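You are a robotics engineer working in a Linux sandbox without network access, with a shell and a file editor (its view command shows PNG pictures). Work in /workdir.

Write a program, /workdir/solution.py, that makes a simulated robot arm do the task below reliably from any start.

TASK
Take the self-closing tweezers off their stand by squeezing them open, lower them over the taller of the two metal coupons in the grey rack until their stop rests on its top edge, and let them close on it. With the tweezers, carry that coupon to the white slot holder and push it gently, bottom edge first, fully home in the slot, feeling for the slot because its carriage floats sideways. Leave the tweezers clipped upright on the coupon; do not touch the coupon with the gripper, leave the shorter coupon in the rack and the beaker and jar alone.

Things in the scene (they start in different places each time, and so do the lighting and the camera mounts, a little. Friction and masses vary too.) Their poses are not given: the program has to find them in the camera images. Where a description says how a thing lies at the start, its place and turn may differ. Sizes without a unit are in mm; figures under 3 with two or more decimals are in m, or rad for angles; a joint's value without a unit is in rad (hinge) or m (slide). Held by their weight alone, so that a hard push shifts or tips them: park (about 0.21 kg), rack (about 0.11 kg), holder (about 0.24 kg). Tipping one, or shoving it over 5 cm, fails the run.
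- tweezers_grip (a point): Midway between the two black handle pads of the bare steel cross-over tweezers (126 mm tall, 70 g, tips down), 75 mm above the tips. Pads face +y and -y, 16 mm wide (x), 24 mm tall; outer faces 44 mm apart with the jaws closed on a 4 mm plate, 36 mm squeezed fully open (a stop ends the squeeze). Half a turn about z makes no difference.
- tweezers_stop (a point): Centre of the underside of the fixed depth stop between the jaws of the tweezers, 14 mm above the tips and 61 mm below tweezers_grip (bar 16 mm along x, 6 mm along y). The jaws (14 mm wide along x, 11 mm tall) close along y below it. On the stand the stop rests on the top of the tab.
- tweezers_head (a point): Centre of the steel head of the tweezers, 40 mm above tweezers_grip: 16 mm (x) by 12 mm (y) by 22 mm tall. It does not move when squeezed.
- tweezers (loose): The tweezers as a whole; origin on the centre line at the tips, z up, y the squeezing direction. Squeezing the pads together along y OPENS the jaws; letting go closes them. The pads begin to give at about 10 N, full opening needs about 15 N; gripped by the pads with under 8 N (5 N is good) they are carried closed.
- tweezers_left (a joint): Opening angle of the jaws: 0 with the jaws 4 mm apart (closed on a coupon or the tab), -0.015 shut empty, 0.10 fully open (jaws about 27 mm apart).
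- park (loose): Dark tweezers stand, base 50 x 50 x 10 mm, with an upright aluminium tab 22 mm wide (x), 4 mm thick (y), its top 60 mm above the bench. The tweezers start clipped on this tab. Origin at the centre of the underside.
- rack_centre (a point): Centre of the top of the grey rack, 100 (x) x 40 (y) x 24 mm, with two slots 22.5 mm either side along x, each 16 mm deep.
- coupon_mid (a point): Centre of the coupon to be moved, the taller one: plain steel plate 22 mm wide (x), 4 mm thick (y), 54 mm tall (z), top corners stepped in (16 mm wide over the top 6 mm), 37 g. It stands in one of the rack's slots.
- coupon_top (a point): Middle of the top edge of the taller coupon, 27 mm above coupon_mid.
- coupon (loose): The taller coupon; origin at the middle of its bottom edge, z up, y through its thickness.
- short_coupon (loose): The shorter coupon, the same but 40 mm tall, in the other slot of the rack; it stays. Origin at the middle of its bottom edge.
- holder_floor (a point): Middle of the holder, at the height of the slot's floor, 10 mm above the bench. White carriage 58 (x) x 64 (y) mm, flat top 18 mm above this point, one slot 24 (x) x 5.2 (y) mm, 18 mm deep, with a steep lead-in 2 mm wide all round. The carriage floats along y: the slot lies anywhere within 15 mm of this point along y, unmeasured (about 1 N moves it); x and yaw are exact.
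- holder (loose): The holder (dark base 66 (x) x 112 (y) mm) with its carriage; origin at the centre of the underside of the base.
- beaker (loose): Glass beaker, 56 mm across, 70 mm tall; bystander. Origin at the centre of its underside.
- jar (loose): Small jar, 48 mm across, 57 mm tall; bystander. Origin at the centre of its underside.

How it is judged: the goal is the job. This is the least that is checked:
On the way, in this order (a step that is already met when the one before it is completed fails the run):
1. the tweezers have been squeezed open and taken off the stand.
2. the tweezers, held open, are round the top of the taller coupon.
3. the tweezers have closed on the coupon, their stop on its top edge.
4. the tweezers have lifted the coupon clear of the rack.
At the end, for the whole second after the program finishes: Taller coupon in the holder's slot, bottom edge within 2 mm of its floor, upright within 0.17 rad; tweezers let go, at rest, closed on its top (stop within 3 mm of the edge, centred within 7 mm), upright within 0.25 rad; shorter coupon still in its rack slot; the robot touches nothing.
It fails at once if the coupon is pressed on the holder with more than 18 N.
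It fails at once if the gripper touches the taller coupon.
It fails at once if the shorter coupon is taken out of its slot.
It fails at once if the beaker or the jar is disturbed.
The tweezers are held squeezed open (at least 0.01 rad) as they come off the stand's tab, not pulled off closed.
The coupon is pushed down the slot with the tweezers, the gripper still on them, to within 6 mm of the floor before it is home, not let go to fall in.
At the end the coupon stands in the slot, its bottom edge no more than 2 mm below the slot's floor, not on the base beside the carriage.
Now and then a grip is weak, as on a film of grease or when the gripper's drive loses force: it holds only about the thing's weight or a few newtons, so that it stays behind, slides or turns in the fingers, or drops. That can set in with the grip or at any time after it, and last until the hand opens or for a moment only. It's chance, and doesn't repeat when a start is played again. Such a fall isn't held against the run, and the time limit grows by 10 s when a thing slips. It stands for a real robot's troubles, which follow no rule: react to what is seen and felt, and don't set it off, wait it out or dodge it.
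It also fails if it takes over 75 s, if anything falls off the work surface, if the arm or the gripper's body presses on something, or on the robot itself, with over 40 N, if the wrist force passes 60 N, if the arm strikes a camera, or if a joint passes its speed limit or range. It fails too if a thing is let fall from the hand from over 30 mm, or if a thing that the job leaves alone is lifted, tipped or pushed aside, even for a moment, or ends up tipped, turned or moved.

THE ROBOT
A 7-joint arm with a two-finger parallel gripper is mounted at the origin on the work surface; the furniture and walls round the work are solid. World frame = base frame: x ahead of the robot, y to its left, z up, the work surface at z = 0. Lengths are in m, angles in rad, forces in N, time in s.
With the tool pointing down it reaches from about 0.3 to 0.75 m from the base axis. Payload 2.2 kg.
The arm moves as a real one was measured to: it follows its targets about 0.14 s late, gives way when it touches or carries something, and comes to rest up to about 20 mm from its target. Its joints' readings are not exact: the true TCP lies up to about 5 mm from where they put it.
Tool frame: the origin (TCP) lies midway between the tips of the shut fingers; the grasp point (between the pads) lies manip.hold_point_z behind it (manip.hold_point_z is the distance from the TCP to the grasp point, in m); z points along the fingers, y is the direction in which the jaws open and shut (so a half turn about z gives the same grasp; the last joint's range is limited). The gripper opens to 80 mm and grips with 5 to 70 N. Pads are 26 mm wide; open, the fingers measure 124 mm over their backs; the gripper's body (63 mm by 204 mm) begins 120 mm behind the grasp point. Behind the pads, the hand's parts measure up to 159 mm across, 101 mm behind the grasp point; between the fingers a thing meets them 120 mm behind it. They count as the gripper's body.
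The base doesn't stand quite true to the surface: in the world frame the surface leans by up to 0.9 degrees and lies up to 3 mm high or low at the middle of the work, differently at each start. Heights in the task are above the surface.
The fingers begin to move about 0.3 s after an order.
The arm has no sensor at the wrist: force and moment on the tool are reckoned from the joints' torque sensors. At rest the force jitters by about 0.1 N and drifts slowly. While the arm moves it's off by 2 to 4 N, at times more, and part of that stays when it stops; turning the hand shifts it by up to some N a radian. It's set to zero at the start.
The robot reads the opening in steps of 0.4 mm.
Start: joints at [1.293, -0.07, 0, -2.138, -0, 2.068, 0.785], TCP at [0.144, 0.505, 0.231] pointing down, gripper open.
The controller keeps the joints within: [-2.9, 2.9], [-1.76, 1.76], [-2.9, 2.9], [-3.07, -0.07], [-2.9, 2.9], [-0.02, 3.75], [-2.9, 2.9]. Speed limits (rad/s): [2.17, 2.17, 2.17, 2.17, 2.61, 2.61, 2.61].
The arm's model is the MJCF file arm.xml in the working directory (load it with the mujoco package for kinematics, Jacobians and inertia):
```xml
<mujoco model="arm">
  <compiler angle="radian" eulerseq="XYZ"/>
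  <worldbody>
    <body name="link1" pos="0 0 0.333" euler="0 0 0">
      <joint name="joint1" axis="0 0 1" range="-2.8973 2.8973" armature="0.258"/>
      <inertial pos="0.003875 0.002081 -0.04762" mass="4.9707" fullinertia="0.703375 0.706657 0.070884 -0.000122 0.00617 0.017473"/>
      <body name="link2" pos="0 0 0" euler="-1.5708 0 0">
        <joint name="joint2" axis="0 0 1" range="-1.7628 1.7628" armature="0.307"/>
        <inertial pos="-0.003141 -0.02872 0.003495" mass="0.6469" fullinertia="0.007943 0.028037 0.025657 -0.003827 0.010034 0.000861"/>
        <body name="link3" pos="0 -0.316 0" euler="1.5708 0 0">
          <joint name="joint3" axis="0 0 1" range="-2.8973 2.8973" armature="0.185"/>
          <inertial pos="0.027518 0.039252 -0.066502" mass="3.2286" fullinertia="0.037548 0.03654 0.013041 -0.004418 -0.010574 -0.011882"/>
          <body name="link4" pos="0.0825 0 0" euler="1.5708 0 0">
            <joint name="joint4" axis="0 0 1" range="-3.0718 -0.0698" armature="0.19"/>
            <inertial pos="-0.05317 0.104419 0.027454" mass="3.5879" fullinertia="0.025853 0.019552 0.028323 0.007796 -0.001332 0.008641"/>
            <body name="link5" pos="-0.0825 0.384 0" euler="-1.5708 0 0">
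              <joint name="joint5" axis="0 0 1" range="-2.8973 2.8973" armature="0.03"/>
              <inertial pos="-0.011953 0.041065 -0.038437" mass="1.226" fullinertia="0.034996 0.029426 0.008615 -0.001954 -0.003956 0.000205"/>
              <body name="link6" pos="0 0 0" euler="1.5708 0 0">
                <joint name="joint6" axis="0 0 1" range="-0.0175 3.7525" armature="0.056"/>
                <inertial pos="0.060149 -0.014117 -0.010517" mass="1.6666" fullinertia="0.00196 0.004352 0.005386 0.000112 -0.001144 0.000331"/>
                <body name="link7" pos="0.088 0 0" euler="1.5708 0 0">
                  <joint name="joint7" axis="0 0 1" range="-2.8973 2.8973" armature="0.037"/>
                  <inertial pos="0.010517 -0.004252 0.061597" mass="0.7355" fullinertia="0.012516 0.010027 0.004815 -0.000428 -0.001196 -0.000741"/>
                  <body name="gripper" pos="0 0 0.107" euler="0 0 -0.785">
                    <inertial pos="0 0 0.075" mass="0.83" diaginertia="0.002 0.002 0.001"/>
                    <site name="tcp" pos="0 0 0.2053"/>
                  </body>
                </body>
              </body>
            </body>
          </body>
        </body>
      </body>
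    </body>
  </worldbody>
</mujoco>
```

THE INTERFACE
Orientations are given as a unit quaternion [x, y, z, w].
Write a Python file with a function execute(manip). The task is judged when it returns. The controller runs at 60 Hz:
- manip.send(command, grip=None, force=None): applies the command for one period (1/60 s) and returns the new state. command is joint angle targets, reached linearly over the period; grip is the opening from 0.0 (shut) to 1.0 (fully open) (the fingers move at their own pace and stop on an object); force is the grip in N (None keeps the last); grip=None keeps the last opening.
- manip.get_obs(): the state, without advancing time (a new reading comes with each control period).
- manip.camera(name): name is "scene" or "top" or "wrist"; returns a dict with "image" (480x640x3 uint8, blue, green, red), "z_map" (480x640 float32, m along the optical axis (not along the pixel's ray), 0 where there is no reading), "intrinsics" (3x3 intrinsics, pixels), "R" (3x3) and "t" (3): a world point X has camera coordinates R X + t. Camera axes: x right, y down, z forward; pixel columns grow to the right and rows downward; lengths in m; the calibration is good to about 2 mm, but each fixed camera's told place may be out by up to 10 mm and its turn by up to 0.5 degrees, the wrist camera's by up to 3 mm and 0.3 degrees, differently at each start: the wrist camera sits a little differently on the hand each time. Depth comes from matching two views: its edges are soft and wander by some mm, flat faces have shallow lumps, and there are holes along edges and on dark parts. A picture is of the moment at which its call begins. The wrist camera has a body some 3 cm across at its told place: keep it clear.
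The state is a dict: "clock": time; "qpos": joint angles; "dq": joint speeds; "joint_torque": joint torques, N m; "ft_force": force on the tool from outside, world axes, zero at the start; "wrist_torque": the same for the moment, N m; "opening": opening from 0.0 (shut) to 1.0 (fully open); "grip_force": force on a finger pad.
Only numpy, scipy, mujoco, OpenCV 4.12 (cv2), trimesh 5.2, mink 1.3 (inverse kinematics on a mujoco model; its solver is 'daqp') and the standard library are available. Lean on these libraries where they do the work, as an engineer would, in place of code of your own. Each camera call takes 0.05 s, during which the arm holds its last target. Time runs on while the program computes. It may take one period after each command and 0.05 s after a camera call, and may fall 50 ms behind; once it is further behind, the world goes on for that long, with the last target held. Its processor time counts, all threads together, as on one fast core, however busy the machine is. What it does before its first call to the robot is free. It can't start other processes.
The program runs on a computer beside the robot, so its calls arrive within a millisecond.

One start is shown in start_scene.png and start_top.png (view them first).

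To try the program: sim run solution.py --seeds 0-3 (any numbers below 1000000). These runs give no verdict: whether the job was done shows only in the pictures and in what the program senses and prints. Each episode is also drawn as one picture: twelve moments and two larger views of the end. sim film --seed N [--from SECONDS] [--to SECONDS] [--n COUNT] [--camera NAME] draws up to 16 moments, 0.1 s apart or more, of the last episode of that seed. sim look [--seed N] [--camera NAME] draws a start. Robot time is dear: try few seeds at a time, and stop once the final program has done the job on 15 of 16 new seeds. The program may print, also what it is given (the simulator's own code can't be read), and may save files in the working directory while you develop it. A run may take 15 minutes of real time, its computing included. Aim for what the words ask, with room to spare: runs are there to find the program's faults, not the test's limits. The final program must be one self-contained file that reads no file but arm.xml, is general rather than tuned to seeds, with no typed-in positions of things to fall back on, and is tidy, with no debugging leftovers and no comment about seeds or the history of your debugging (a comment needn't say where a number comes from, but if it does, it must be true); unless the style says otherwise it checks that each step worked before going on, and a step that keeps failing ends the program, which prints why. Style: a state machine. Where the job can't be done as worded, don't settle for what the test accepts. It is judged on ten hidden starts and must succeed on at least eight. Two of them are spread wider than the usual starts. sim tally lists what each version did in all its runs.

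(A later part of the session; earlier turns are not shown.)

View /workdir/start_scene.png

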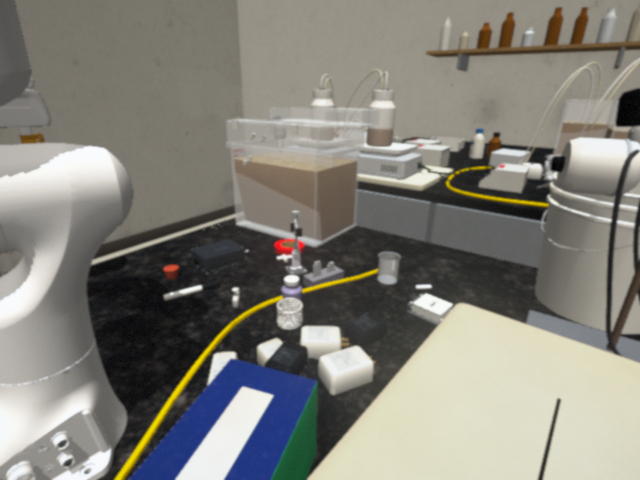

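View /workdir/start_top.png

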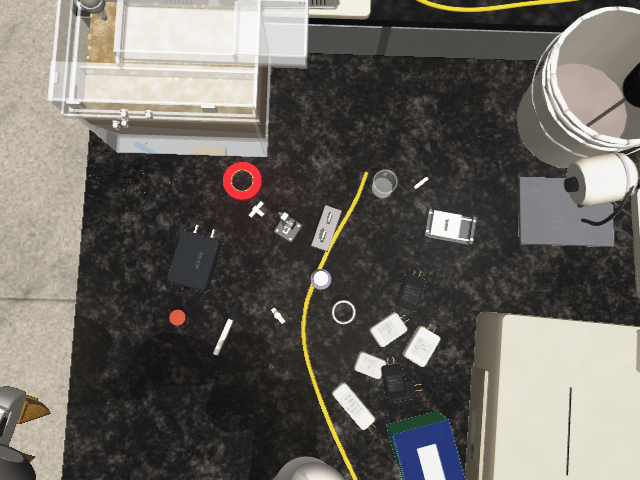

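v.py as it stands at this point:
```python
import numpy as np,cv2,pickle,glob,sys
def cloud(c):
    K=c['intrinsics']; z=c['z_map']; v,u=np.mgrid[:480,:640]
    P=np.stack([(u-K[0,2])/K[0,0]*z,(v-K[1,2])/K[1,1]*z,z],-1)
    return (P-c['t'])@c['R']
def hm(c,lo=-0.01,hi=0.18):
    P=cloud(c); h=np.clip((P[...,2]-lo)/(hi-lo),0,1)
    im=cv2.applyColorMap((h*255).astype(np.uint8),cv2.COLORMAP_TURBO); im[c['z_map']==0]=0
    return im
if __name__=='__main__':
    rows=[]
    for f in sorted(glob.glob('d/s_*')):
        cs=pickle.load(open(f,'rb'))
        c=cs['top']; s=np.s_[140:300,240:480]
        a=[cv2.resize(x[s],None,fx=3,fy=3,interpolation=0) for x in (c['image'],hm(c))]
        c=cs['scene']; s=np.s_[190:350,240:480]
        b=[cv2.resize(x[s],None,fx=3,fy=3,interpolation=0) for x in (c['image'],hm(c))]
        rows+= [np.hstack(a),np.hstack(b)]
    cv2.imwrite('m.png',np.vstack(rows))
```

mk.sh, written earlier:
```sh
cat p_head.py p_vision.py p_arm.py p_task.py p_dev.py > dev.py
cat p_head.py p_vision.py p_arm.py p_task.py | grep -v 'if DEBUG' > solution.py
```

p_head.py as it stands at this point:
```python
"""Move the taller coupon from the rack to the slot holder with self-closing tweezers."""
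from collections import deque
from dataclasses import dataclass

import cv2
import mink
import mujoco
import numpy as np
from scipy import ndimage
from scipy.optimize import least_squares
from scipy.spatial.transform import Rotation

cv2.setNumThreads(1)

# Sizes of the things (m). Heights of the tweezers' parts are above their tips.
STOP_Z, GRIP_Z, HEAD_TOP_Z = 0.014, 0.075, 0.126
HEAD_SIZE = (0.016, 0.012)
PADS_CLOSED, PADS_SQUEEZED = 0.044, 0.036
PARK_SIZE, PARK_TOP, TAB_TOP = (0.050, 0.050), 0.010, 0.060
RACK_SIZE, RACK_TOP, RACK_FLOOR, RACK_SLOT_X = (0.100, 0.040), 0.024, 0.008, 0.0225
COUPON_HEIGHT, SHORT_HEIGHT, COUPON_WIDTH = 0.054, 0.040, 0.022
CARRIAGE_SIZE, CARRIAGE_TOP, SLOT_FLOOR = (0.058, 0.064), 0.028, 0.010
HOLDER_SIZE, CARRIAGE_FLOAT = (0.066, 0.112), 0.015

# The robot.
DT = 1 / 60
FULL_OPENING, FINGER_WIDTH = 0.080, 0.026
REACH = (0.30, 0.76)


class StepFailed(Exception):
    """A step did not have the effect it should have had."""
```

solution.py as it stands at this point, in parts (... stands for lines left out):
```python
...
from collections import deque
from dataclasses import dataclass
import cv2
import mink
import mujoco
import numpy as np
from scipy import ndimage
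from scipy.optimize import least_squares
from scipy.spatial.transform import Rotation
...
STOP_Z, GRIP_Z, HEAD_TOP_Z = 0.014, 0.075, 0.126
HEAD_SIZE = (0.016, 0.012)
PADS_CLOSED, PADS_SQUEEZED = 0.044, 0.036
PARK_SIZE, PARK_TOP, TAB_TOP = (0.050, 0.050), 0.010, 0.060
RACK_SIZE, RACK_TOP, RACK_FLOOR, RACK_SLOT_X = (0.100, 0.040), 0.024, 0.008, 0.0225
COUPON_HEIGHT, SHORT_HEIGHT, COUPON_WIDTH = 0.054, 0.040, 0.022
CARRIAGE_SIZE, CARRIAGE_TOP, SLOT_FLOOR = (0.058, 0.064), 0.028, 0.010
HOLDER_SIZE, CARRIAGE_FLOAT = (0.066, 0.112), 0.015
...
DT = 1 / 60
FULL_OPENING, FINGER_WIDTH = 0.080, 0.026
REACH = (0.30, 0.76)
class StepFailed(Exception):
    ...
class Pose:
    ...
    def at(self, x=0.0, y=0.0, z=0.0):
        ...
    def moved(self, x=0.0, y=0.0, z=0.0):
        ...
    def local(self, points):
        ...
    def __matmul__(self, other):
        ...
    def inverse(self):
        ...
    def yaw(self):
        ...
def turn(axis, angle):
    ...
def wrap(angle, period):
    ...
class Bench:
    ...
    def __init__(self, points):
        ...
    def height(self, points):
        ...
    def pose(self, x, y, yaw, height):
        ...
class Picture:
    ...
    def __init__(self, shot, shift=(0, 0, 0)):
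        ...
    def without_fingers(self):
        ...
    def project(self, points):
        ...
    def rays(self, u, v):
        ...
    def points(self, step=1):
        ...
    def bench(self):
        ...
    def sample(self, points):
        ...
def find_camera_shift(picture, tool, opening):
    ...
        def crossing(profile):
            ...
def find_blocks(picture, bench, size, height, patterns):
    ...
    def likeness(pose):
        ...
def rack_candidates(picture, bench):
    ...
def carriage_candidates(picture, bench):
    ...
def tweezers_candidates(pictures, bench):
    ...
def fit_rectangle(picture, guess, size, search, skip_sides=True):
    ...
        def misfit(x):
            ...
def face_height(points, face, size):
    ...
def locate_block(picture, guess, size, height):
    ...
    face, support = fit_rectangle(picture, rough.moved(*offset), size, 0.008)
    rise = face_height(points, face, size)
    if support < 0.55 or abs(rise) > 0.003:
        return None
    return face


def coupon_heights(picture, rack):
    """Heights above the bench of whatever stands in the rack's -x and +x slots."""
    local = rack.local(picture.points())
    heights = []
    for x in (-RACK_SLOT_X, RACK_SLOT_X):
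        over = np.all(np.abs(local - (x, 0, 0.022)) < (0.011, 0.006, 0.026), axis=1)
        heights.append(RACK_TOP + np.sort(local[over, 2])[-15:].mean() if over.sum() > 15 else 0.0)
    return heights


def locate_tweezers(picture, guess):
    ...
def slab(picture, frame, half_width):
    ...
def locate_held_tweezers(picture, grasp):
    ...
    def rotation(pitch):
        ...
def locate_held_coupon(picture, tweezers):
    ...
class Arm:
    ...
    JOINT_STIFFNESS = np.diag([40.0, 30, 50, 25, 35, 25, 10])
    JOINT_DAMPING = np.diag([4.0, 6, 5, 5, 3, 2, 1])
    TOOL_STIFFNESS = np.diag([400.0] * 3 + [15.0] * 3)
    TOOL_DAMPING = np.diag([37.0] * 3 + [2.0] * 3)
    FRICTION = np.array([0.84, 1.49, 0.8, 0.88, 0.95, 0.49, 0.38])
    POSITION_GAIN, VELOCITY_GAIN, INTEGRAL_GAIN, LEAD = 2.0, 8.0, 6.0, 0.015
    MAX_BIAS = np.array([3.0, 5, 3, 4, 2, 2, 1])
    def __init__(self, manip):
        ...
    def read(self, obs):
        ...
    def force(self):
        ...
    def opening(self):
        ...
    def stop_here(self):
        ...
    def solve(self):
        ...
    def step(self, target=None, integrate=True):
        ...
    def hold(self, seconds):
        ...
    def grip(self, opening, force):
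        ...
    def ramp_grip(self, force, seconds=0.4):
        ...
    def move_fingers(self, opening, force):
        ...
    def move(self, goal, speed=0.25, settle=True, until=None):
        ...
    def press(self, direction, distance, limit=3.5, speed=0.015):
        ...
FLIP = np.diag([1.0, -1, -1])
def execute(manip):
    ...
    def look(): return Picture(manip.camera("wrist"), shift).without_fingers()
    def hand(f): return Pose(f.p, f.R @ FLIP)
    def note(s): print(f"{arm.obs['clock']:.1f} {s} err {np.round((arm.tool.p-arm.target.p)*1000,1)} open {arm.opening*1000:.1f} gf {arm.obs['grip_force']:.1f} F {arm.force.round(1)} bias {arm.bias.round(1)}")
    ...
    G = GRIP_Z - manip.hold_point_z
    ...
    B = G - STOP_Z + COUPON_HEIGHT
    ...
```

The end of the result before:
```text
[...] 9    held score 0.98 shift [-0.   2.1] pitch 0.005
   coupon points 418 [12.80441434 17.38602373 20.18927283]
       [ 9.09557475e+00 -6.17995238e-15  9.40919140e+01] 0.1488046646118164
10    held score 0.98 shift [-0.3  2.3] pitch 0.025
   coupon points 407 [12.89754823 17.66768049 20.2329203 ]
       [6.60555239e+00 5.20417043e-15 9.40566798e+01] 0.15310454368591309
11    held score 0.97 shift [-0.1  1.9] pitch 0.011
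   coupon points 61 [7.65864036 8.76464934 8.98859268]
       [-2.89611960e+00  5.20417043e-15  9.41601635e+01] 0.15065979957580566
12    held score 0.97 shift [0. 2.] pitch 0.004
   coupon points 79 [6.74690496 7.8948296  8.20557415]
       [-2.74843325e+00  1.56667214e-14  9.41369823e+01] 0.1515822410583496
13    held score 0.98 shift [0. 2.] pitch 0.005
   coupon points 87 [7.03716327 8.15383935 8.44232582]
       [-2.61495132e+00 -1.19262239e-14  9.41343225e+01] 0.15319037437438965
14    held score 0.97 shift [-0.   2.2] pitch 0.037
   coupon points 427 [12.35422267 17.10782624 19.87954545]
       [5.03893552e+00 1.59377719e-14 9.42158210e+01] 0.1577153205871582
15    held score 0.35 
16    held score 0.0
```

```bash
cd /workdir; cat > p_task.py <<'E'

# ---------------------------------------------------------------------------- the job

FLIP = np.diag([1.0, -1, -1])        # between a thing's axes (z up) and the tool's (z down)
CARRY_FORCE, SQUEEZE_FORCE = 5.0, 25.0
CARRY_HEIGHT = 0.092                 # of the lowest thing carried: clears the beaker
FREE_HEIGHT = 0.215                  # of the empty fingertips: clears standing tweezers
CAMERA_OVER = (-0.055, 0.017)        # tool offset that puts the wrist camera about over a thing
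SLOT_SEARCH = [(0, 0), (0, 0.004), (0, -0.004), (0.003, 0), (-0.003, 0),
               (0, 0.008), (0, -0.008), (0, 0.012), (0, -0.012)]
MAX_FAILURES, MAX_VISITS = 3, 8


class Job:
    """State machine: each state is a method that does one step, checks it and returns the next state."""

    def __init__(self, manip):
        self.manip = manip
        self.arm = Arm(manip)
        self.grasp = Pose(np.array([0, 0, GRIP_Z - manip.hold_point_z - 0.003]), FLIP)  # tweezers in the tool frame
        self.held = self.grasp       # the same, as last measured
        self.coupon = None           # the carried coupon in the tool frame
        self.site = "stand"          # where the tweezers last stood: stand, rack or holder
        self.standing = None         # their frame there

    def run(self):
        state, visits, failures = self.survey, Counter(), Counter()
        while state:
            name = state.__name__
            visits[name] += 1
            if visits[name] > MAX_VISITS:
                return self.report(f"giving up: {name} was reached {MAX_VISITS} times without the job getting done")
            try:
                if DEBUG: self.report(f"> {name} open {self.arm.opening*1000:.1f} gf {self.arm.obs['grip_force']:.1f} F {self.arm.force.round(1)} err {((self.arm.tool.p-self.arm.target.p)*1000).round(1)}")
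                state = state()
            except StepFailed as failure:
                failures[name] += 1
                self.report(f"{name} failed: {failure}")
                if failures[name] >= MAX_FAILURES:
                    return self.report(f"giving up: {name} keeps failing")
                state = failure.recovery or state
        self.report("done: the coupon is home in the slot with the tweezers clipped on it")

    def report(self, text):
        print(f"{self.arm.obs['clock']:5.1f} s  {text}")

    # ---- helpers

    def look(self):
        return Picture(self.manip.camera("wrist"), self.camera_shift).without_fingers()

    def upright(self, frame, height):
        """The frame above another, at a height over the bench."""
        return frame.moved(z=height - self.bench.height(frame.p))

    def rise_to(self, height, speed=0.15):
        """Bring the fingertips straight up to at least a height."""
        tool = self.arm.target
        rise = height - self.bench.height(tool.p)
        if rise > 0.002:
            self.arm.move(Pose(tool.p + rise * self.bench.normal, tool.R), speed, settle=False)

    def view(self, frame, height=FREE_HEIGHT):
        """Picture of a thing from straight above, taken with the empty hand."""
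        self.rise_to(FREE_HEIGHT)
        over = self.upright(frame.moved(*CAMERA_OVER), height)
        self.arm.move(Pose(over.p, over.R @ FLIP), 0.32)
        return self.look()

    def bring(self, inner, frame, speed=0.2, **options):
        """Move so that a frame that is fixed in the tool comes to a frame in the world."""
        return self.arm.move(frame @ inner.inverse(), speed, **options)

    def squeezed(self):
        return abs(self.arm.opening - PADS_SQUEEZED) < 0.004

    def relaxed(self):
        return abs(self.arm.opening - PADS_CLOSED) < 0.004

    def measure_hold(self, picture=None):
        """Update the tweezers' pose in the hand; returns how far their tips have moved in it."""
        picture = picture or self.look()
        tweezers = locate_held_tweezers(picture, self.arm.tool @ self.grasp)
        if tweezers is None or self.arm.opening < PADS_SQUEEZED - 0.008:
            raise StepFailed("the tweezers are no longer held by their pads", self.recover)
        before, self.held = self.held, self.arm.tool.inverse() @ tweezers
        return np.linalg.norm(self.held.p - before.p)

    def measure_coupon(self, picture):
        """Update the pose of tweezers and coupon in the hand; the coupon has to hang free."""
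        self.measure_hold(picture)
        coupon = locate_held_coupon(picture, self.arm.tool @ self.held)
        if coupon is None:
            raise StepFailed("there is no coupon in the tweezers", self.look_for_coupon)
        self.coupon = self.arm.tool.inverse() @ coupon

    def tips_above(self, frame):
        return frame.local((self.arm.tool @ self.held).p)[2]

    @property
    def on_coupon(self):
        """Frame of the tweezers when they are clipped on the coupon in the rack."""
        return self.rack.moved(self.slot_x, 0, RACK_FLOOR - RACK_TOP + COUPON_HEIGHT - STOP_Z)

    @property
    def at_home(self):
        """Frame of the tweezers when the coupon is home."""
        return self.carriage.moved(z=SLOT_FLOOR - CARRIAGE_TOP + COUPON_HEIGHT - STOP_Z)

    # ---- finding things

    def survey(self):
        self.camera_shift = find_camera_shift(Picture(self.manip.camera("wrist")), self.arm.tool, self.arm.opening)
        top = Picture(self.manip.camera("top"))
        self.bench = top.bench()
        self.guesses = {"holder": carriage_candidates(top, self.bench), "rack": rack_candidates(top, self.bench),
                        "tweezers": tweezers_candidates([top], self.bench)
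                        or tweezers_candidates([top, Picture(self.manip.camera("scene"))], self.bench)}
        if DEBUG: print('shift', self.camera_shift * 1000, [g.p for g in self.guesses["tweezers"]])
        for name, guesses in self.guesses.items():
            if not guesses:
                raise StepFailed(f"the fixed cameras show no {name}")
        return self.find_holder

    def next_guess(self, name):
        """The rough places of a thing are tried in turn, best first."""
        guesses = self.guesses[name]
        guesses.append(guesses.pop(0))
        return guesses[-1]

    def find_holder(self):
        guess = self.next_guess("holder")
        self.carriage = locate_block(self.view(guess), guess, CARRIAGE_SIZE, CARRIAGE_TOP)
        if self.carriage is None:
            raise StepFailed("no carriage where the top camera suggested one")
        return self.find_rack

    def find_rack(self):
        guess = self.next_guess("rack")
        picture = self.view(guess)
        self.bench = picture.bench()
        self.rack = locate_block(picture, guess, RACK_SIZE, RACK_TOP)
        if self.rack is None:
            raise StepFailed("no rack where the top camera suggested one")
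        heights = coupon_heights(picture, self.rack)
        if DEBUG: print('   coupons', np.array(heights) * 1000, self.rack.p, self.rack.yaw, self.carriage.p, self.carriage.yaw)
        if np.ptp(heights) < (COUPON_HEIGHT - SHORT_HEIGHT) / 3:
            raise StepFailed("cannot tell which coupon is the taller")
        self.slot_x = (-RACK_SLOT_X, RACK_SLOT_X)[np.argmax(heights)]
        return self.find_tweezers

    def find_tweezers(self):
        guess = self.next_guess("tweezers")
        self.standing = locate_tweezers(self.view(guess), guess)
        if self.standing is None:
            raise StepFailed("no tweezers where the fixed cameras suggested them")
        return self.take_tweezers

    # ---- the tweezers

    def take_tweezers(self):
        """Grip the standing tweezers lightly by their pads."""
        head = self.standing.moved(z=HEAD_TOP_Z)
        self.arm.move(Pose(head.at(z=0.02), head.R @ FLIP), 0.2)
        seen = locate_tweezers(self.look(), head)
        if seen is None:
            raise StepFailed("the tweezers are not standing where they should", self.recover)
        if self.site != "stand":  # on a coupon they lean along y, and the fingers will set them straight
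            x, _, z = self.standing.local(seen.p)
            seen = self.standing.moved(x / 2, 0, z)
        self.bring(self.grasp, seen.moved(z=0.07), 0.1, settle=False)
        self.bring(self.grasp, seen, 0.1)
        self.arm.move_fingers(0, CARRY_FORCE)
        if not self.relaxed():
            raise StepFailed("the fingers did not close on the pads", self.regrip)
        self.measure_hold()
        self.standing = seen
        return {"stand": self.unclip, "rack": self.check_seat, "holder": self.push_home}[self.site]

    def regrip(self):
        """Let go of the standing tweezers, to take them afresh."""
        self.arm.move_fingers(FULL_OPENING, CARRY_FORCE)
        self.rise_to(self.bench.height(self.standing.at(z=HEAD_TOP_Z + 0.02)))
        return self.take_tweezers

    def squeeze(self, recovery):
        self.arm.ramp_grip(SQUEEZE_FORCE)
        if not self.squeezed():
            raise StepFailed("the grip does not squeeze the tweezers open", recovery)

    def lift_off(self, holding, height):
        """Lift the tweezers off their site, testing the grip while they can still settle back on it."""
        self.measure_hold()
        start = self.arm.target
        sound = self.arm.move(Pose(start.p + 0.008 * self.bench.normal, start.R), 0.02, until=lambda: not holding())
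        if sound and self.measure_hold() < 0.003:
            end = self.upright(self.arm.tool @ self.held, height)
            if self.bring(self.held, end, 0.08, settle=False, until=lambda: not holding()):
                return
        raise StepFailed("the grip gave way in lifting", self.put_back)

    def put_back(self):
        """Lower the tweezers on to the site they were being lifted from."""
        self.measure_hold()
        gap = self.tips_above(self.standing)
        if self.site == "stand" and not self.squeezed() and gap > STOP_Z - 0.003:
            return self.renew_grip  # shut above the tab
        self.bring(self.held, self.standing.moved(z=gap), 0.05)
        self.bring(self.held, self.standing.moved(z=min(gap, 0.02)), 0.05)
        self.arm.press(-self.bench.normal, min(gap, 0.02) + 0.003, limit=5)
        self.arm.ramp_grip(CARRY_FORCE)
        return self.regrip

    def unclip(self):
        self.squeeze(self.regrip)
        self.lift_off(self.squeezed, CARRY_HEIGHT)
        return self.carry_to_rack

    def renew_grip(self):
        """Stand the shut tweezers on the carriage's flat top, caged by the fingers, and grip again."""
        self.arm.ramp_grip(CARRY_FORCE)
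        self.measure_hold()
        rest = self.carriage.moved(y=CARRIAGE_SIZE[1] / 4)
        self.bring(self.held, self.upright(self.arm.tool @ self.held, CARRY_HEIGHT), 0.08, settle=False)
        self.bring(self.held, self.upright(rest, CARRY_HEIGHT))
        self.bring(self.held, rest.moved(z=0.025), 0.08)
        self.measure_hold()
        self.bring(self.held, rest.moved(z=0.005), 0.05)
        self.arm.press(-self.bench.normal, 0.008, limit=2.5)
        self.arm.move_fingers(PADS_CLOSED + 0.008, CARRY_FORCE)
        self.measure_hold()
        self.arm.move(self.arm.tool @ self.held @ self.grasp.inverse(), 0.05)
        self.arm.move_fingers(0, CARRY_FORCE)
        self.measure_hold()
        self.bring(self.held, rest.moved(z=0.005), 0.02)
        self.squeeze(self.renew_grip)
        self.bring(self.held, self.upright(rest, CARRY_HEIGHT), 0.08, settle=False)
        return self.carry_to_rack

    # ---- the coupon

    def carry_to_rack(self):
        self.bring(self.held, self.upright(self.arm.tool @ self.held, CARRY_HEIGHT), 0.08, settle=False)
        self.bring(self.held, self.upright(self.rack.moved(*CAMERA_OVER), CARRY_HEIGHT))
        picture = self.look()
        self.measure_hold(picture)
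        self.rack = refine_block(picture, self.rack, RACK_SIZE, RACK_TOP)
        return self.lower_on_coupon

    def lower_on_coupon(self):
        self.squeeze_if_shut()
        self.bring(self.held, self.upright(self.on_coupon, CARRY_HEIGHT), 0.1, settle=False)
        self.bring(self.held, self.on_coupon.moved(z=STOP_Z + 0.008), 0.08)
        self.measure_hold()
        self.squeeze_if_shut()
        self.bring(self.held, self.on_coupon.moved(z=0.008), 0.04)
        self.arm.press(-self.bench.normal, 0.012)
        self.measure_hold()
        gap = self.tips_above(self.on_coupon)
        if DEBUG: print('   gap', self.on_coupon.local((self.arm.tool @ self.held).p) * 1000)
        if abs(gap) > 0.0025:
            raise StepFailed(f"the stop came to rest {gap * 1000:.1f} mm from the coupon's top", self.carry_to_rack)
        self.site, self.standing = "rack", self.on_coupon
        return self.clip_on

    def squeeze_if_shut(self):
        if not self.squeezed():
            self.squeeze(self.renew_grip)

    def clip_on(self):
        self.arm.ramp_grip(CARRY_FORCE, 0.6)
        if not self.relaxed():
            raise StepFailed("the tweezers did not close", self.regrip)
        return self.check_seat

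    def check_seat(self):
        """The shut tweezers' stop has to be on the coupon's top edge."""
        self.measure_hold()
        if DEBUG: print('   seat', self.on_coupon.local((self.arm.tool @ self.held).p) * 1000)
        if self.tips_above(self.on_coupon) > 0.002:
            self.squeeze(self.regrip)
            self.arm.press(-self.bench.normal, STOP_Z)
            raise StepFailed("the stop was not on the coupon's top", self.clip_on)
        return self.lift_coupon

    def lift_coupon(self):
        self.lift_off(self.relaxed, CARRY_HEIGHT + COUPON_HEIGHT - STOP_Z)
        self.arm.hold(0.1)
        self.measure_coupon(self.look())
        return self.carry_to_holder

    def look_for_coupon(self):
        """The tweezers are held but empty: start again from the rack if the coupon is still there."""
        self.bring(self.held, self.upright(self.rack.moved(*CAMERA_OVER), CARRY_HEIGHT))
        if max(coupon_heights(self.look(), self.rack)) < RACK_FLOOR + (COUPON_HEIGHT + SHORT_HEIGHT) / 2:
            raise StepFailed("the coupon has fallen out of the tweezers and is not in the rack")
        return self.lower_on_coupon

    def carry_to_holder(self):
        self.bring(self.coupon, self.upright(self.arm.tool @ self.coupon, CARRY_HEIGHT), 0.08, settle=False)
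        self.bring(self.coupon, self.upright(self.carriage.moved(*CAMERA_OVER), CARRY_HEIGHT))
        picture = self.look()
        self.measure_coupon(picture)
        self.carriage = refine_block(picture, self.carriage, CARRIAGE_SIZE, CARRIAGE_TOP)
        self.bring(self.coupon, self.upright(self.carriage, CARRY_HEIGHT), 0.1, settle=False)
        self.bring(self.coupon, self.carriage.moved(z=0.025), 0.08)
        picture = self.look()
        self.measure_coupon(picture)
        self.carriage = refine_block(picture, self.carriage, CARRIAGE_SIZE, CARRIAGE_TOP)
        return self.feel_for_slot

    def feel_for_slot(self):
        """Lower the coupon gently where the slot was seen, then either side, until it goes in."""
        depth = CARRIAGE_TOP - SLOT_FLOOR
        for x, y in SLOT_SEARCH:
            self.bring(self.coupon, self.carriage.moved(x, y, 0.006), 0.05)
            self.arm.press(-self.bench.normal, 0.006 + depth + 0.003)
            in_tweezers = self.held.inverse() @ self.coupon
            self.measure_hold()
            self.coupon = self.held @ in_tweezers
            if DEBUG: print('   home', self.at_home.local((self.arm.tool @ self.held).p) * 1000, self.carriage.local((self.arm.tool @ self.coupon).p) * 1000)
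            if self.tips_above(self.at_home) < depth / 2:
                self.site, self.standing = "holder", self.at_home.moved(x, y)
                return self.push_home
            self.bring(self.coupon, self.carriage.moved(x, y, 0.006), 0.05, settle=False)
        raise StepFailed("the coupon does not find the slot", self.carry_to_holder)

    def push_home(self):
        gap = self.tips_above(self.at_home)
        if gap > 0.001:
            self.arm.press(-self.bench.normal, gap + 0.003, limit=6)
            self.measure_hold()
            gap = self.tips_above(self.at_home)
        if gap > 0.0015:
            raise StepFailed(f"the coupon sticks {gap * 1000:.1f} mm above the slot's floor", self.regrip)
        return self.let_go

    def let_go(self):
        self.arm.move_fingers(FULL_OPENING, CARRY_FORCE)
        if self.arm.opening < FULL_OPENING - 0.01:
            raise StepFailed("the fingers did not open")
        self.rise_to(FREE_HEIGHT, 0.12)
        return self.verify

    def verify(self):
        self.arm.hold(0.3)
        seen = locate_tweezers(self.look(), self.at_home.moved(z=HEAD_TOP_Z))
        if seen is None:
            raise StepFailed("the tweezers are not standing on the holder", self.recover)
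        x, y, z = self.at_home.local(seen.p)
        if DEBUG: print('   final', x * 1000, y * 1000, z * 1000)
        if z > 0.002 or np.hypot(x, y) > 0.025:
            raise StepFailed("the tweezers stand too high or lean too far", self.take_tweezers)
        return None

    def recover(self):
        """The tweezers have left the hand: take them again if they stand on one of their sites."""
        self.arm.move_fingers(FULL_OPENING, CARRY_FORCE)
        if DEBUG: self.look(); self.manip.camera("top"); self.manip.camera("scene")
        sites = [(self.site, self.standing), ("rack", self.on_coupon), ("holder", self.at_home)]
        for site, frame in sorted(sites, key=lambda item: np.linalg.norm(item[1].p - self.arm.tool.p)):
            seen = locate_tweezers(self.view(frame), frame.moved(z=HEAD_TOP_Z))
            if seen is not None and np.all(np.abs(frame.local(seen.p)) < (0.02, 0.025, STOP_Z)):
                self.site, self.standing = site, frame
                return self.take_tweezers
        raise StepFailed("the tweezers have fallen over")


def execute(manip):
    Job(manip).run()
E
python - <<'E'
s=open('/workdir/p_head.py').read()
s=s.replace("import deque","import Counter, deque").replace('''    """A step did not have the effect it should have had."""
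''','''    """A step did not have its effect; recovery is the state to go on with (None: try the step again)."""

    def __init__(self, reason, recovery=None):
        super().__init__(reason)
        self.recovery = recovery
''')
open('/workdir/p_head.py','w').write(s)
s=open('/workdir/p_vision.py').read()
s=s.replace('''def coupon_heights''','''def refine_block(picture, face, size, height):
    """A block's top face from a closer, partly hidden view; the frame stays as it was if that view is poor."""
    better, support = fit_rectangle(picture, picture.bench().pose(*face.p[:2], face.yaw, height), size, 0.003)
    if DEBUG: print('   refine', face.local(better.p) * 1000, round(better.yaw - face.yaw, 3))
    if support > 0.6 and np.linalg.norm(better.p - face.p) < 0.004:
        return better
    return locate_block(picture, face, size, height) or face if support < 0.4 else face


def coupon_heights''')
open('/workdir/p_vision.py','w').write(s)
E
sh mk.sh; sim run dev.py --seeds 0,2,3
```

```text
seed 0: ran (28.51 s, 0.09 s of it while the program computed)
  peaks (forces smoothed over 0.04 s; joint_speed as a share of its limit): {'wrist_N': 4.83, 'joint_speed': 0.75}
  printed:
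      0.0 s  > survey open 80.1 gf 0.0 F [0. 0. 0.] err [0. 0. 0.]
    TAG 23539
    0.95 0.83 0.72 0.72 0.56 0.49 0.91 shift [-1.3806 -0.9333  1.3114] [array([0.4822, 0.029 , 0.1838])]
      0.0 s  > find_holder open 80.1 gf 0.0 F [0. 0. 0.] err [0. 0. 0.]
       rect (0.058, 0.064) support 0.99 swell 0.42
       rise -0.21
      3.1 s  > find_rack open 80.1 gf 0.0 F [ 3.8 -4.4 -0.9] err [-0.2 -0.6 -0.3]
       rect (0.1, 0.04) support 0.9 swell 0.15
       rise 0.02
       coupons [45.7746 58.0407] [ 0.5854 -0.0044  0.0257] 0.24589903570067084 [ 0.554  -0.213   0.0278] -0.26603278341270536
      4.8 s  > find_tweezers open 80.1 gf 0.0 F [ 3.5 -3.8 -1.1] err [-0.1  0.8 -0.1]
       rect (0.016, 0.012) support 1.0 swell -0.26
       head top 171.8 rough [0.4691 0.0292 0.1739] -0.603 fit [0.4684 0.0289 0.1739] -0.575
      6.2 s  > take_tweezers open 80.1 gf 0.0 F [ 4.  -4.  -1.4] err [-0.3  0.3 -0.3]
       rect (0.016, 0.012) support 0.74 swell -0.08
       head top 171.7 rough [0.4697 0.0282 0.174 ] -0.648 fit [0.4692 0.0286 0.174 ] -0.571
       held score 0.95 shift [ 1.3 -0.1] pitch -0.005
      9.7 s  > unclip open 42.9 gf 5.0 F [ 1.7 -7.3  1.1] err [-0.2 -0.   0.2]
       held score 0.95 shift [1.2 1.8] pitch -0.008
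       held score 0.95 shift [1.3 1.9] pitch -0.009
     11.8 s  > carry_to_rack open 34.3 gf 25.0 F [ 3.2 -6.6 -1.3] err [ 0.1  1.3 -0.3]
       held score 0.92 shift [1.1 1.8] pitch -0.008
       rect (0.1, 0.04) support 0.92 swell 0.13
       refine [-0.3562 -1.8029 -0.1255] 0.0
     13.3 s  > lower_on_coupon open 34.3 gf 25.0 F [ 1.7 -2.5 -1.2] err [ 0.3 -0.1  0.2]
       held score 0.98 shift [1.  1.8] pitch -0.002
       held score 0.98 shift [1.1 1.9] pitch -0.001
       gap [ 0.6618 -0.6438  0.1558]
     16.5 s  > clip_on open 34.3 gf 25.0 F [ 2.  -2.4  1.1] err [ 0.7 -0.4  0. ]
     17.3 s  > check_seat open 42.9 gf 5.0 F [ 2.3 -2.8  4.1] err [ 1.8 -0.3  1.6]
       held score 0.94 shift [1.2 0. ] pitch 0.005
       seat [ 1.5464 -0.8775 -0.1115]
     17.3 s  > lift_coupon open 42.9 gf 5.0 F [ 2.3 -2.8  4.1] err [ 1.8 -0.3  1.6]
       held score 0.96 shift [1.1 0.1] pitch 0.004
       held score 0.93 shift [ 1.3 -0.2] pitch -0.005
       held score 0.96 shift [ 1.1 -0.2] pitch -0.003
       coupon points 56 [ 9.8207 10.1899 10.502 ]
     19.4 s  > carry_to_holder open 42.9 gf 5.0 F [ 2.3 -2.3 -3.5] err [ 0.   0.5 -0. ]
       held score 0.93 shift [ 1.2 -0.2] pitch -0.008
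       coupon points 54 [8.862  9.4932 9.779 ]
       rect (0.058, 0.064) support 0.99 swell 0.43
       refine [ 0.061  -0.9331  0.0119] -0.001
       held score 0.96 shift [ 1.4 -0.2] pitch -0.011
       coupon points 70 [8.3516 8.7897 9.1495]
       rect (0.058, 0.064) support 0.89 swell 0.2
       refine [ 0.2112 -0.2956  0.1917] -0.002
     22.3 s  > feel_for_slot open 42.9 gf 5.0 F [ 3.  -4.8 -1.2] err [-0.4 -0.1  0.3]
       held score 0.95 shift [ 1.  -0.1] pitch 0.001
       home [ 0.8985 -0.3205 -0.0587] [ -0.8257  -0.3804 -18.0443]
     24.9 s  > push_home open 42.9 gf 5.0 F [ 1.7 -3.6  1.3] err [ 0.7 -0.4  0.1]
     24.9 s  > let_go open 42.9 gf 5.0 F [ 1.7 -3.6  1.3] err [ 0.7 -0.4  0.1]
     26.9 s  > verify open 80.1 gf 0.0 F [ 3.6 -5.9 -0.8] err [0.4 0.3 0. ]
       rect (0.016, 0.012) support 0.78 swell -0.02
       head top 175.7 rough [ 0.5551 -0.2166  0.1757] -0.305 fit [ 0.554  -0.2165  0.1757] -0.267
       final -0.043992083990810206 1.0538924659882671 -0.24768641009059245
     27.2 s  done: the coupon is home in the slot with the tweezers clipped on it
seed 2: ran (26.12 s)
  peaks (forces smoothed over 0.04 s; joint_speed as a share of its limit): {'wrist_N': 5.34, 'joint_speed': 0.7}
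  printed:
      0.0 s  > survey open 80.1 gf 0.0 F [0. 0. 0.] err [0. 0. 0.]
    TAG 65785
    0.94 0.83 0.72 0.71 0.71 0.56 0.44 0.87 shift [-1.5442 -1.017   0.8683] [array([0.5294, 0.0925, 0.1781])]
      0.0 s  > find_holder open 80.1 gf 0.0 F [0. 0. 0.] err [0. 0. 0.]
       rect (0.058, 0.064) support 1.0 swell 0.67
       rise 0.05
      2.8 s  > find_rack open 80.1 gf 0.0 F [-1.9 -0.3  0.3] err [-0.1 -0.6 -0.3]
       rect (0.1, 0.04) support 1.0 swell 0.48
       rise 0.15
       coupons [45.9193 58.8748] [ 0.561  -0.0196  0.0194] 0.04077922467744525 [ 0.585  -0.127   0.0224] -1.2346705025968895e-05
      3.8 s  > find_tweezers open 80.1 gf 0.0 F [-0.6 -2.6  0.6] err [-0.4  0.2 -0.1]
       rect (0.016, 0.012) support 1.0 swell -0.16
       head top 172.5 rough [0.516  0.0861 0.1689] -0.558 fit [0.5157 0.0866 0.1689] -0.497
      4.8 s  > take_tweezers open 80.1 gf 0.0 F [ 0.3 -2.5 -0.2] err [-0.4  0.4 -0.1]
       rect (0.016, 0.012) support 1.0 swell -0.11
       head top 172.6 rough [0.5175 0.0867 0.1693] -0.567 fit [0.5164 0.0872 0.1693] -0.49
       held score 0.97 shift [1.5 0.2] pitch 0.001
      8.0 s  > unclip open 42.9 gf 5.0 F [-2.6 -1.2  1.8] err [-0.1  0.1  0.2]
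       held score 0.99 shift [1.4 2.2] pitch -0.003
       held score 0.98 shift [1.5 2.2] pitch -0.003
     10.0 s  > carry_to_rack open 34.3 gf 25.0 F [-1.5 -1.5 -0.8] err [-0.   1.2 -0.4]
       held score 0.99 shift [1.6 2.2] pitch -0.004
       rect (0.1, 0.04) support 1.0 swell 0.41
       refine [-0.0812 -1.3712  0.302 ] -0.0
     11.2 s  > lower_on_coupon open 34.3 gf 25.0 F [-0.6  0.2 -0.5] err [-0.3 -0.2  0.1]
       held score 0.99 shift [1.5 2.2] pitch 0.001
       held score 0.99 shift [1.6 2.1] pitch -0.003
       gap [ 1.9272 -0.2794  0.9769]
     14.1 s  > clip_on open 34.3 gf 25.0 F [-0.5 -1.3 -0.9] err [ 1.3 -0.2  0.3]
     14.8 s  > check_seat open 42.9 gf 5.0 F [-1.1 -0.7  3.2] err [ 2.3 -0.1  1.8]
       held score 0.96 shift [1.5 0.4] pitch 0.01
       seat [ 1.9804 -0.2523  0.764 ]
     14.8 s  > lift_coupon open 42.9 gf 5.0 F [-1.1 -0.7  3.2] err [ 2.3 -0.1  1.8]
       held score 0.99 shift [1.5 0.4] pitch 0.005
       held score 0.96 shift [1.4 0.1] pitch 0.002
       held score 0.96 shift [1.5 0.1] pitch -0.006
       coupon points 87 [7.3093 8.2753 8.7672]
     17.0 s  > carry_to_holder open 42.9 gf 5.0 F [-1.6 -2.2 -2.5] err [0.  0.4 0. ]
       held score 0.97 shift [1.5 0.1] pitch -0.001
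       coupon points 70 [7.7411 8.5848 8.842 ]
       rect (0.058, 0.064) support 1.0 swell 0.69
       refine [ 0.0177 -0.6825  0.2181] -0.001
       held score 0.97 shift [1.6 0.1] pitch -0.005
       coupon points 114 [7.1757 8.222  8.6709]
       rect (0.058, 0.064) support 0.86 swell 0.59
       refine [-0.1793  0.4281  0.1145] -0.003
     19.9 s  > feel_for_slot open 42.9 gf 5.0 F [-0.5 -1.7 -0.6] err [-0.3 -0.1  0.3]
       held score 0.96 shift [1.6 0.2] pitch -0.003
       home [ 2.6938 -0.4342  0.9478] [  0.9136  -0.4494 -17.0545]
     22.5 s  > push_home open 42.9 gf 5.0 F [-1.1 -1.7  1.2] err [ 0.9 -0.4  0.1]
     22.5 s  > let_go open 42.9 gf 5.0 F [-1.1 -1.7  1.2] err [ 0.9 -0.4  0.1]
     24.5 s  > verify open 80.1 gf 0.0 F [-1.  -1.7 -0.6] err [0.4 0.6 0. ]
       rect (0.016, 0.012) support 0.95 swell -0.04
       head top 176.5 rough [ 0.5876 -0.129   0.1709] -0.079 fit [ 0.5868 -0.1291  0.1709] -0.005
       final 2.4493441182432765 0.6919925232079261 0.22136354680155923
     24.8 s  done: the coupon is home in the slot with the tweezers clipped on it
seed 3: ran (29.16 s, 0.09 s of it while the program computed)
  peaks (forces smoothed over 0.04 s; joint_speed as a share of its limit): {'wrist_N': 5.01, 'joint_speed': 0.74}
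  printed:
      0.0 s  > survey open 80.1 gf 0.0 F [0. 0. 0.] err [0. 0. 0.]
    TAG 15469
    0.93 0.72 0.72 0.72 0.51 0.92 shift [-0.6054  0.6119  2.0011] [array([0.4496, 0.0244, 0.1699])]
      0.0 s  > find_holder open 80.1 gf 0.0 F [0. 0. 0.] err [0. 0. 0.]
       rect (0.058, 0.064) support 0.9 swell 0.72
       rise -0.13
      3.5 s  > find_rack open 80.1 gf 0.0 F [ 0.2 -1.3 -1.7] err [-0.2 -1.1 -0. ]
       rect (0.1, 0.04) support 1.0 swell 0.22
       rise 0.04
       coupons [46.0377 60.7863] [ 0.6221 -0.0344  0.0226] -0.09278980131773187 [ 0.6362 -0.283   0.0261] 0.3268132029503578
      5.1 s  > find_tweezers open 80.1 gf 0.0 F [-0.6 -2.7 -1.7] err [-0.6  0.1 -0.1]
       rect (0.016, 0.012) support 0.59 swell 0.01
       head top 171.2 rough [0.4496 0.0366 0.168 ] 0.019 fit [0.4493 0.0366 0.168 ] -0.095
      6.7 s  > take_tweezers open 80.1 gf 0.0 F [ 1.1 -1.4  0.3] err [-0.5  0.2 -0.8]
       rect (0.016, 0.012) support 0.67 swell 0.31
       head top 171.2 rough [0.4503 0.0359 0.1681] 0.034 fit [0.4506 0.0363 0.1681] 0.041
       held score 0.98 shift [ 0.1 -0.4] pitch -0.005
     10.1 s  > unclip open 42.9 gf 5.0 F [-0.5 -2.1  0.7] err [-0.1 -0.   0.2]
       held score 0.99 shift [-0.   1.6] pitch 0.001
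       held score 0.98 shift [0.2 1.5] pitch -0.004
     12.2 s  > carry_to_rack open 34.3 gf 25.0 F [ 0.6 -1.3 -2.6] err [ 0.1  1.3 -0.3]
       held score 0.99 shift [0.2 1.5] pitch -0.001
       rect (0.1, 0.04) support 1.0 swell 0.15
       refine [ 0.1495 -1.385  -0.3339] -0.002
     13.5 s  > lower_on_coupon open 34.3 gf 25.0 F [-0.9 -0.8 -2.9] err [0.3 0.  0.4]
       held score 0.99 shift [0.2 1.5] pitch -0.002
       held score 0.99 shift [0.1 1.5] pitch -0.001
       gap [ 1.0865  0.0336 -0.286 ]
     16.4 s  > clip_on open 34.3 gf 25.0 F [-0.2 -2.7 -0.7] err [ 1.1 -0.1  0.3]
     17.2 s  > check_seat open 42.9 gf 5.0 F [-1.2 -1.1  3. ] err [ 1.9 -0.   1.9]
       held score 0.99 shift [ 0.2 -0.3] pitch 0.005
       seat [ 1.801  0.208 -0.534]
     17.2 s  > lift_coupon open 42.9 gf 5.0 F [-1.2 -1.1  3. ] err [ 1.9 -0.   1.9]
       held score 0.99 shift [ 0.  -0.3] pitch 0.011
       held score 0.99 shift [ 0.1 -0.6] pitch -0.001
       held score 0.98 shift [ 0.2 -0.6] pitch -0.006
       coupon points 76 [7.633  8.6962 8.9304]
     19.3 s  > carry_to_holder open 42.9 gf 5.0 F [-0.6 -2.2 -2.8] err [0. 0. 0.]
       held score 0.98 shift [ 0.3 -0.6] pitch -0.01
       coupon points 82 [7.2289 8.3868 8.8325]
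       rect (0.058, 0.064) support 0.94 swell 0.57
       refine [-0.4513 -0.5722 -0.1848] -0.005
       held score 0.98 shift [ 0.1 -0.6] pitch -0.003
       coupon points 115 [ 8.2234  9.6    10.0324]
       rect (0.058, 0.064) support 0.81 swell 0.07
       refine [-0.37    0.2737 -0.1754] 0.004
     22.5 s  > feel_for_slot open 42.9 gf 5.0 F [-0.4 -1.1 -0.7] err [-0.2 -0.1  0.3]
       held score 0.98 shift [ 0.1 -0.5] pitch -0.004
       home [ 1.3391 -0.389  -0.9023] [  0.9987  -0.4551 -18.9035]
     25.5 s  > push_home open 42.9 gf 5.0 F [-0.4 -0.4  1.4] err [ 0.8 -0.1  2. ]
     25.5 s  > let_go open 42.9 gf 5.0 F [-0.4 -0.4  1.4] err [ 0.8 -0.1  2. ]
     27.5 s  > verify open 80.1 gf 0.0 F [-0.8 -1.1 -2.6] err [ 0.5  0.2 -0. ]
       rect (0.016, 0.012) support 0.71 swell 0.05
       head top 175.2 rough [ 0.6353 -0.2851  0.1731] 0.286 fit [ 0.635  -0.2849  0.1731] 0.329
       final 1.839045364461108 0.29073014681167564 -0.5942283732786799
     27.8 s  done: the coupon is home in the slot with the tweezers clipped on it
seed 0 drawn, picture: /workdir/pics/film_7_0.png
seed 2 drawn, picture: /workdir/pics/film_7_2.png
seed 3 drawn, picture: /workdir/pics/film_7_3.png
3 run
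```

View /workdir/pics/film_7_3.png

```bash
cd /workdir; cat > hd.py <<'E'
from v import *
rows=[]
for tag in sys.argv[1:]:
    log,shots=pickle.load(open(f'd/r{tag}.pkl','rb')); sh=[c for o,c in shots if c['name']=='wrist']
    rows.append(np.hstack([cv2.resize(x,None,fx=3,fy=3,interpolation=2) for x in (sh[3]['image'][60:220,240:400],hm(sh[3])[60:220,240:400],sh[4]['image'][180:340,200:360],sh[-1]['image'][150:310,200:360])]))
cv2.imwrite('m.png',np.vstack(rows))
E
python hd.py 23539 65785 15469
```

View /workdir/m.png

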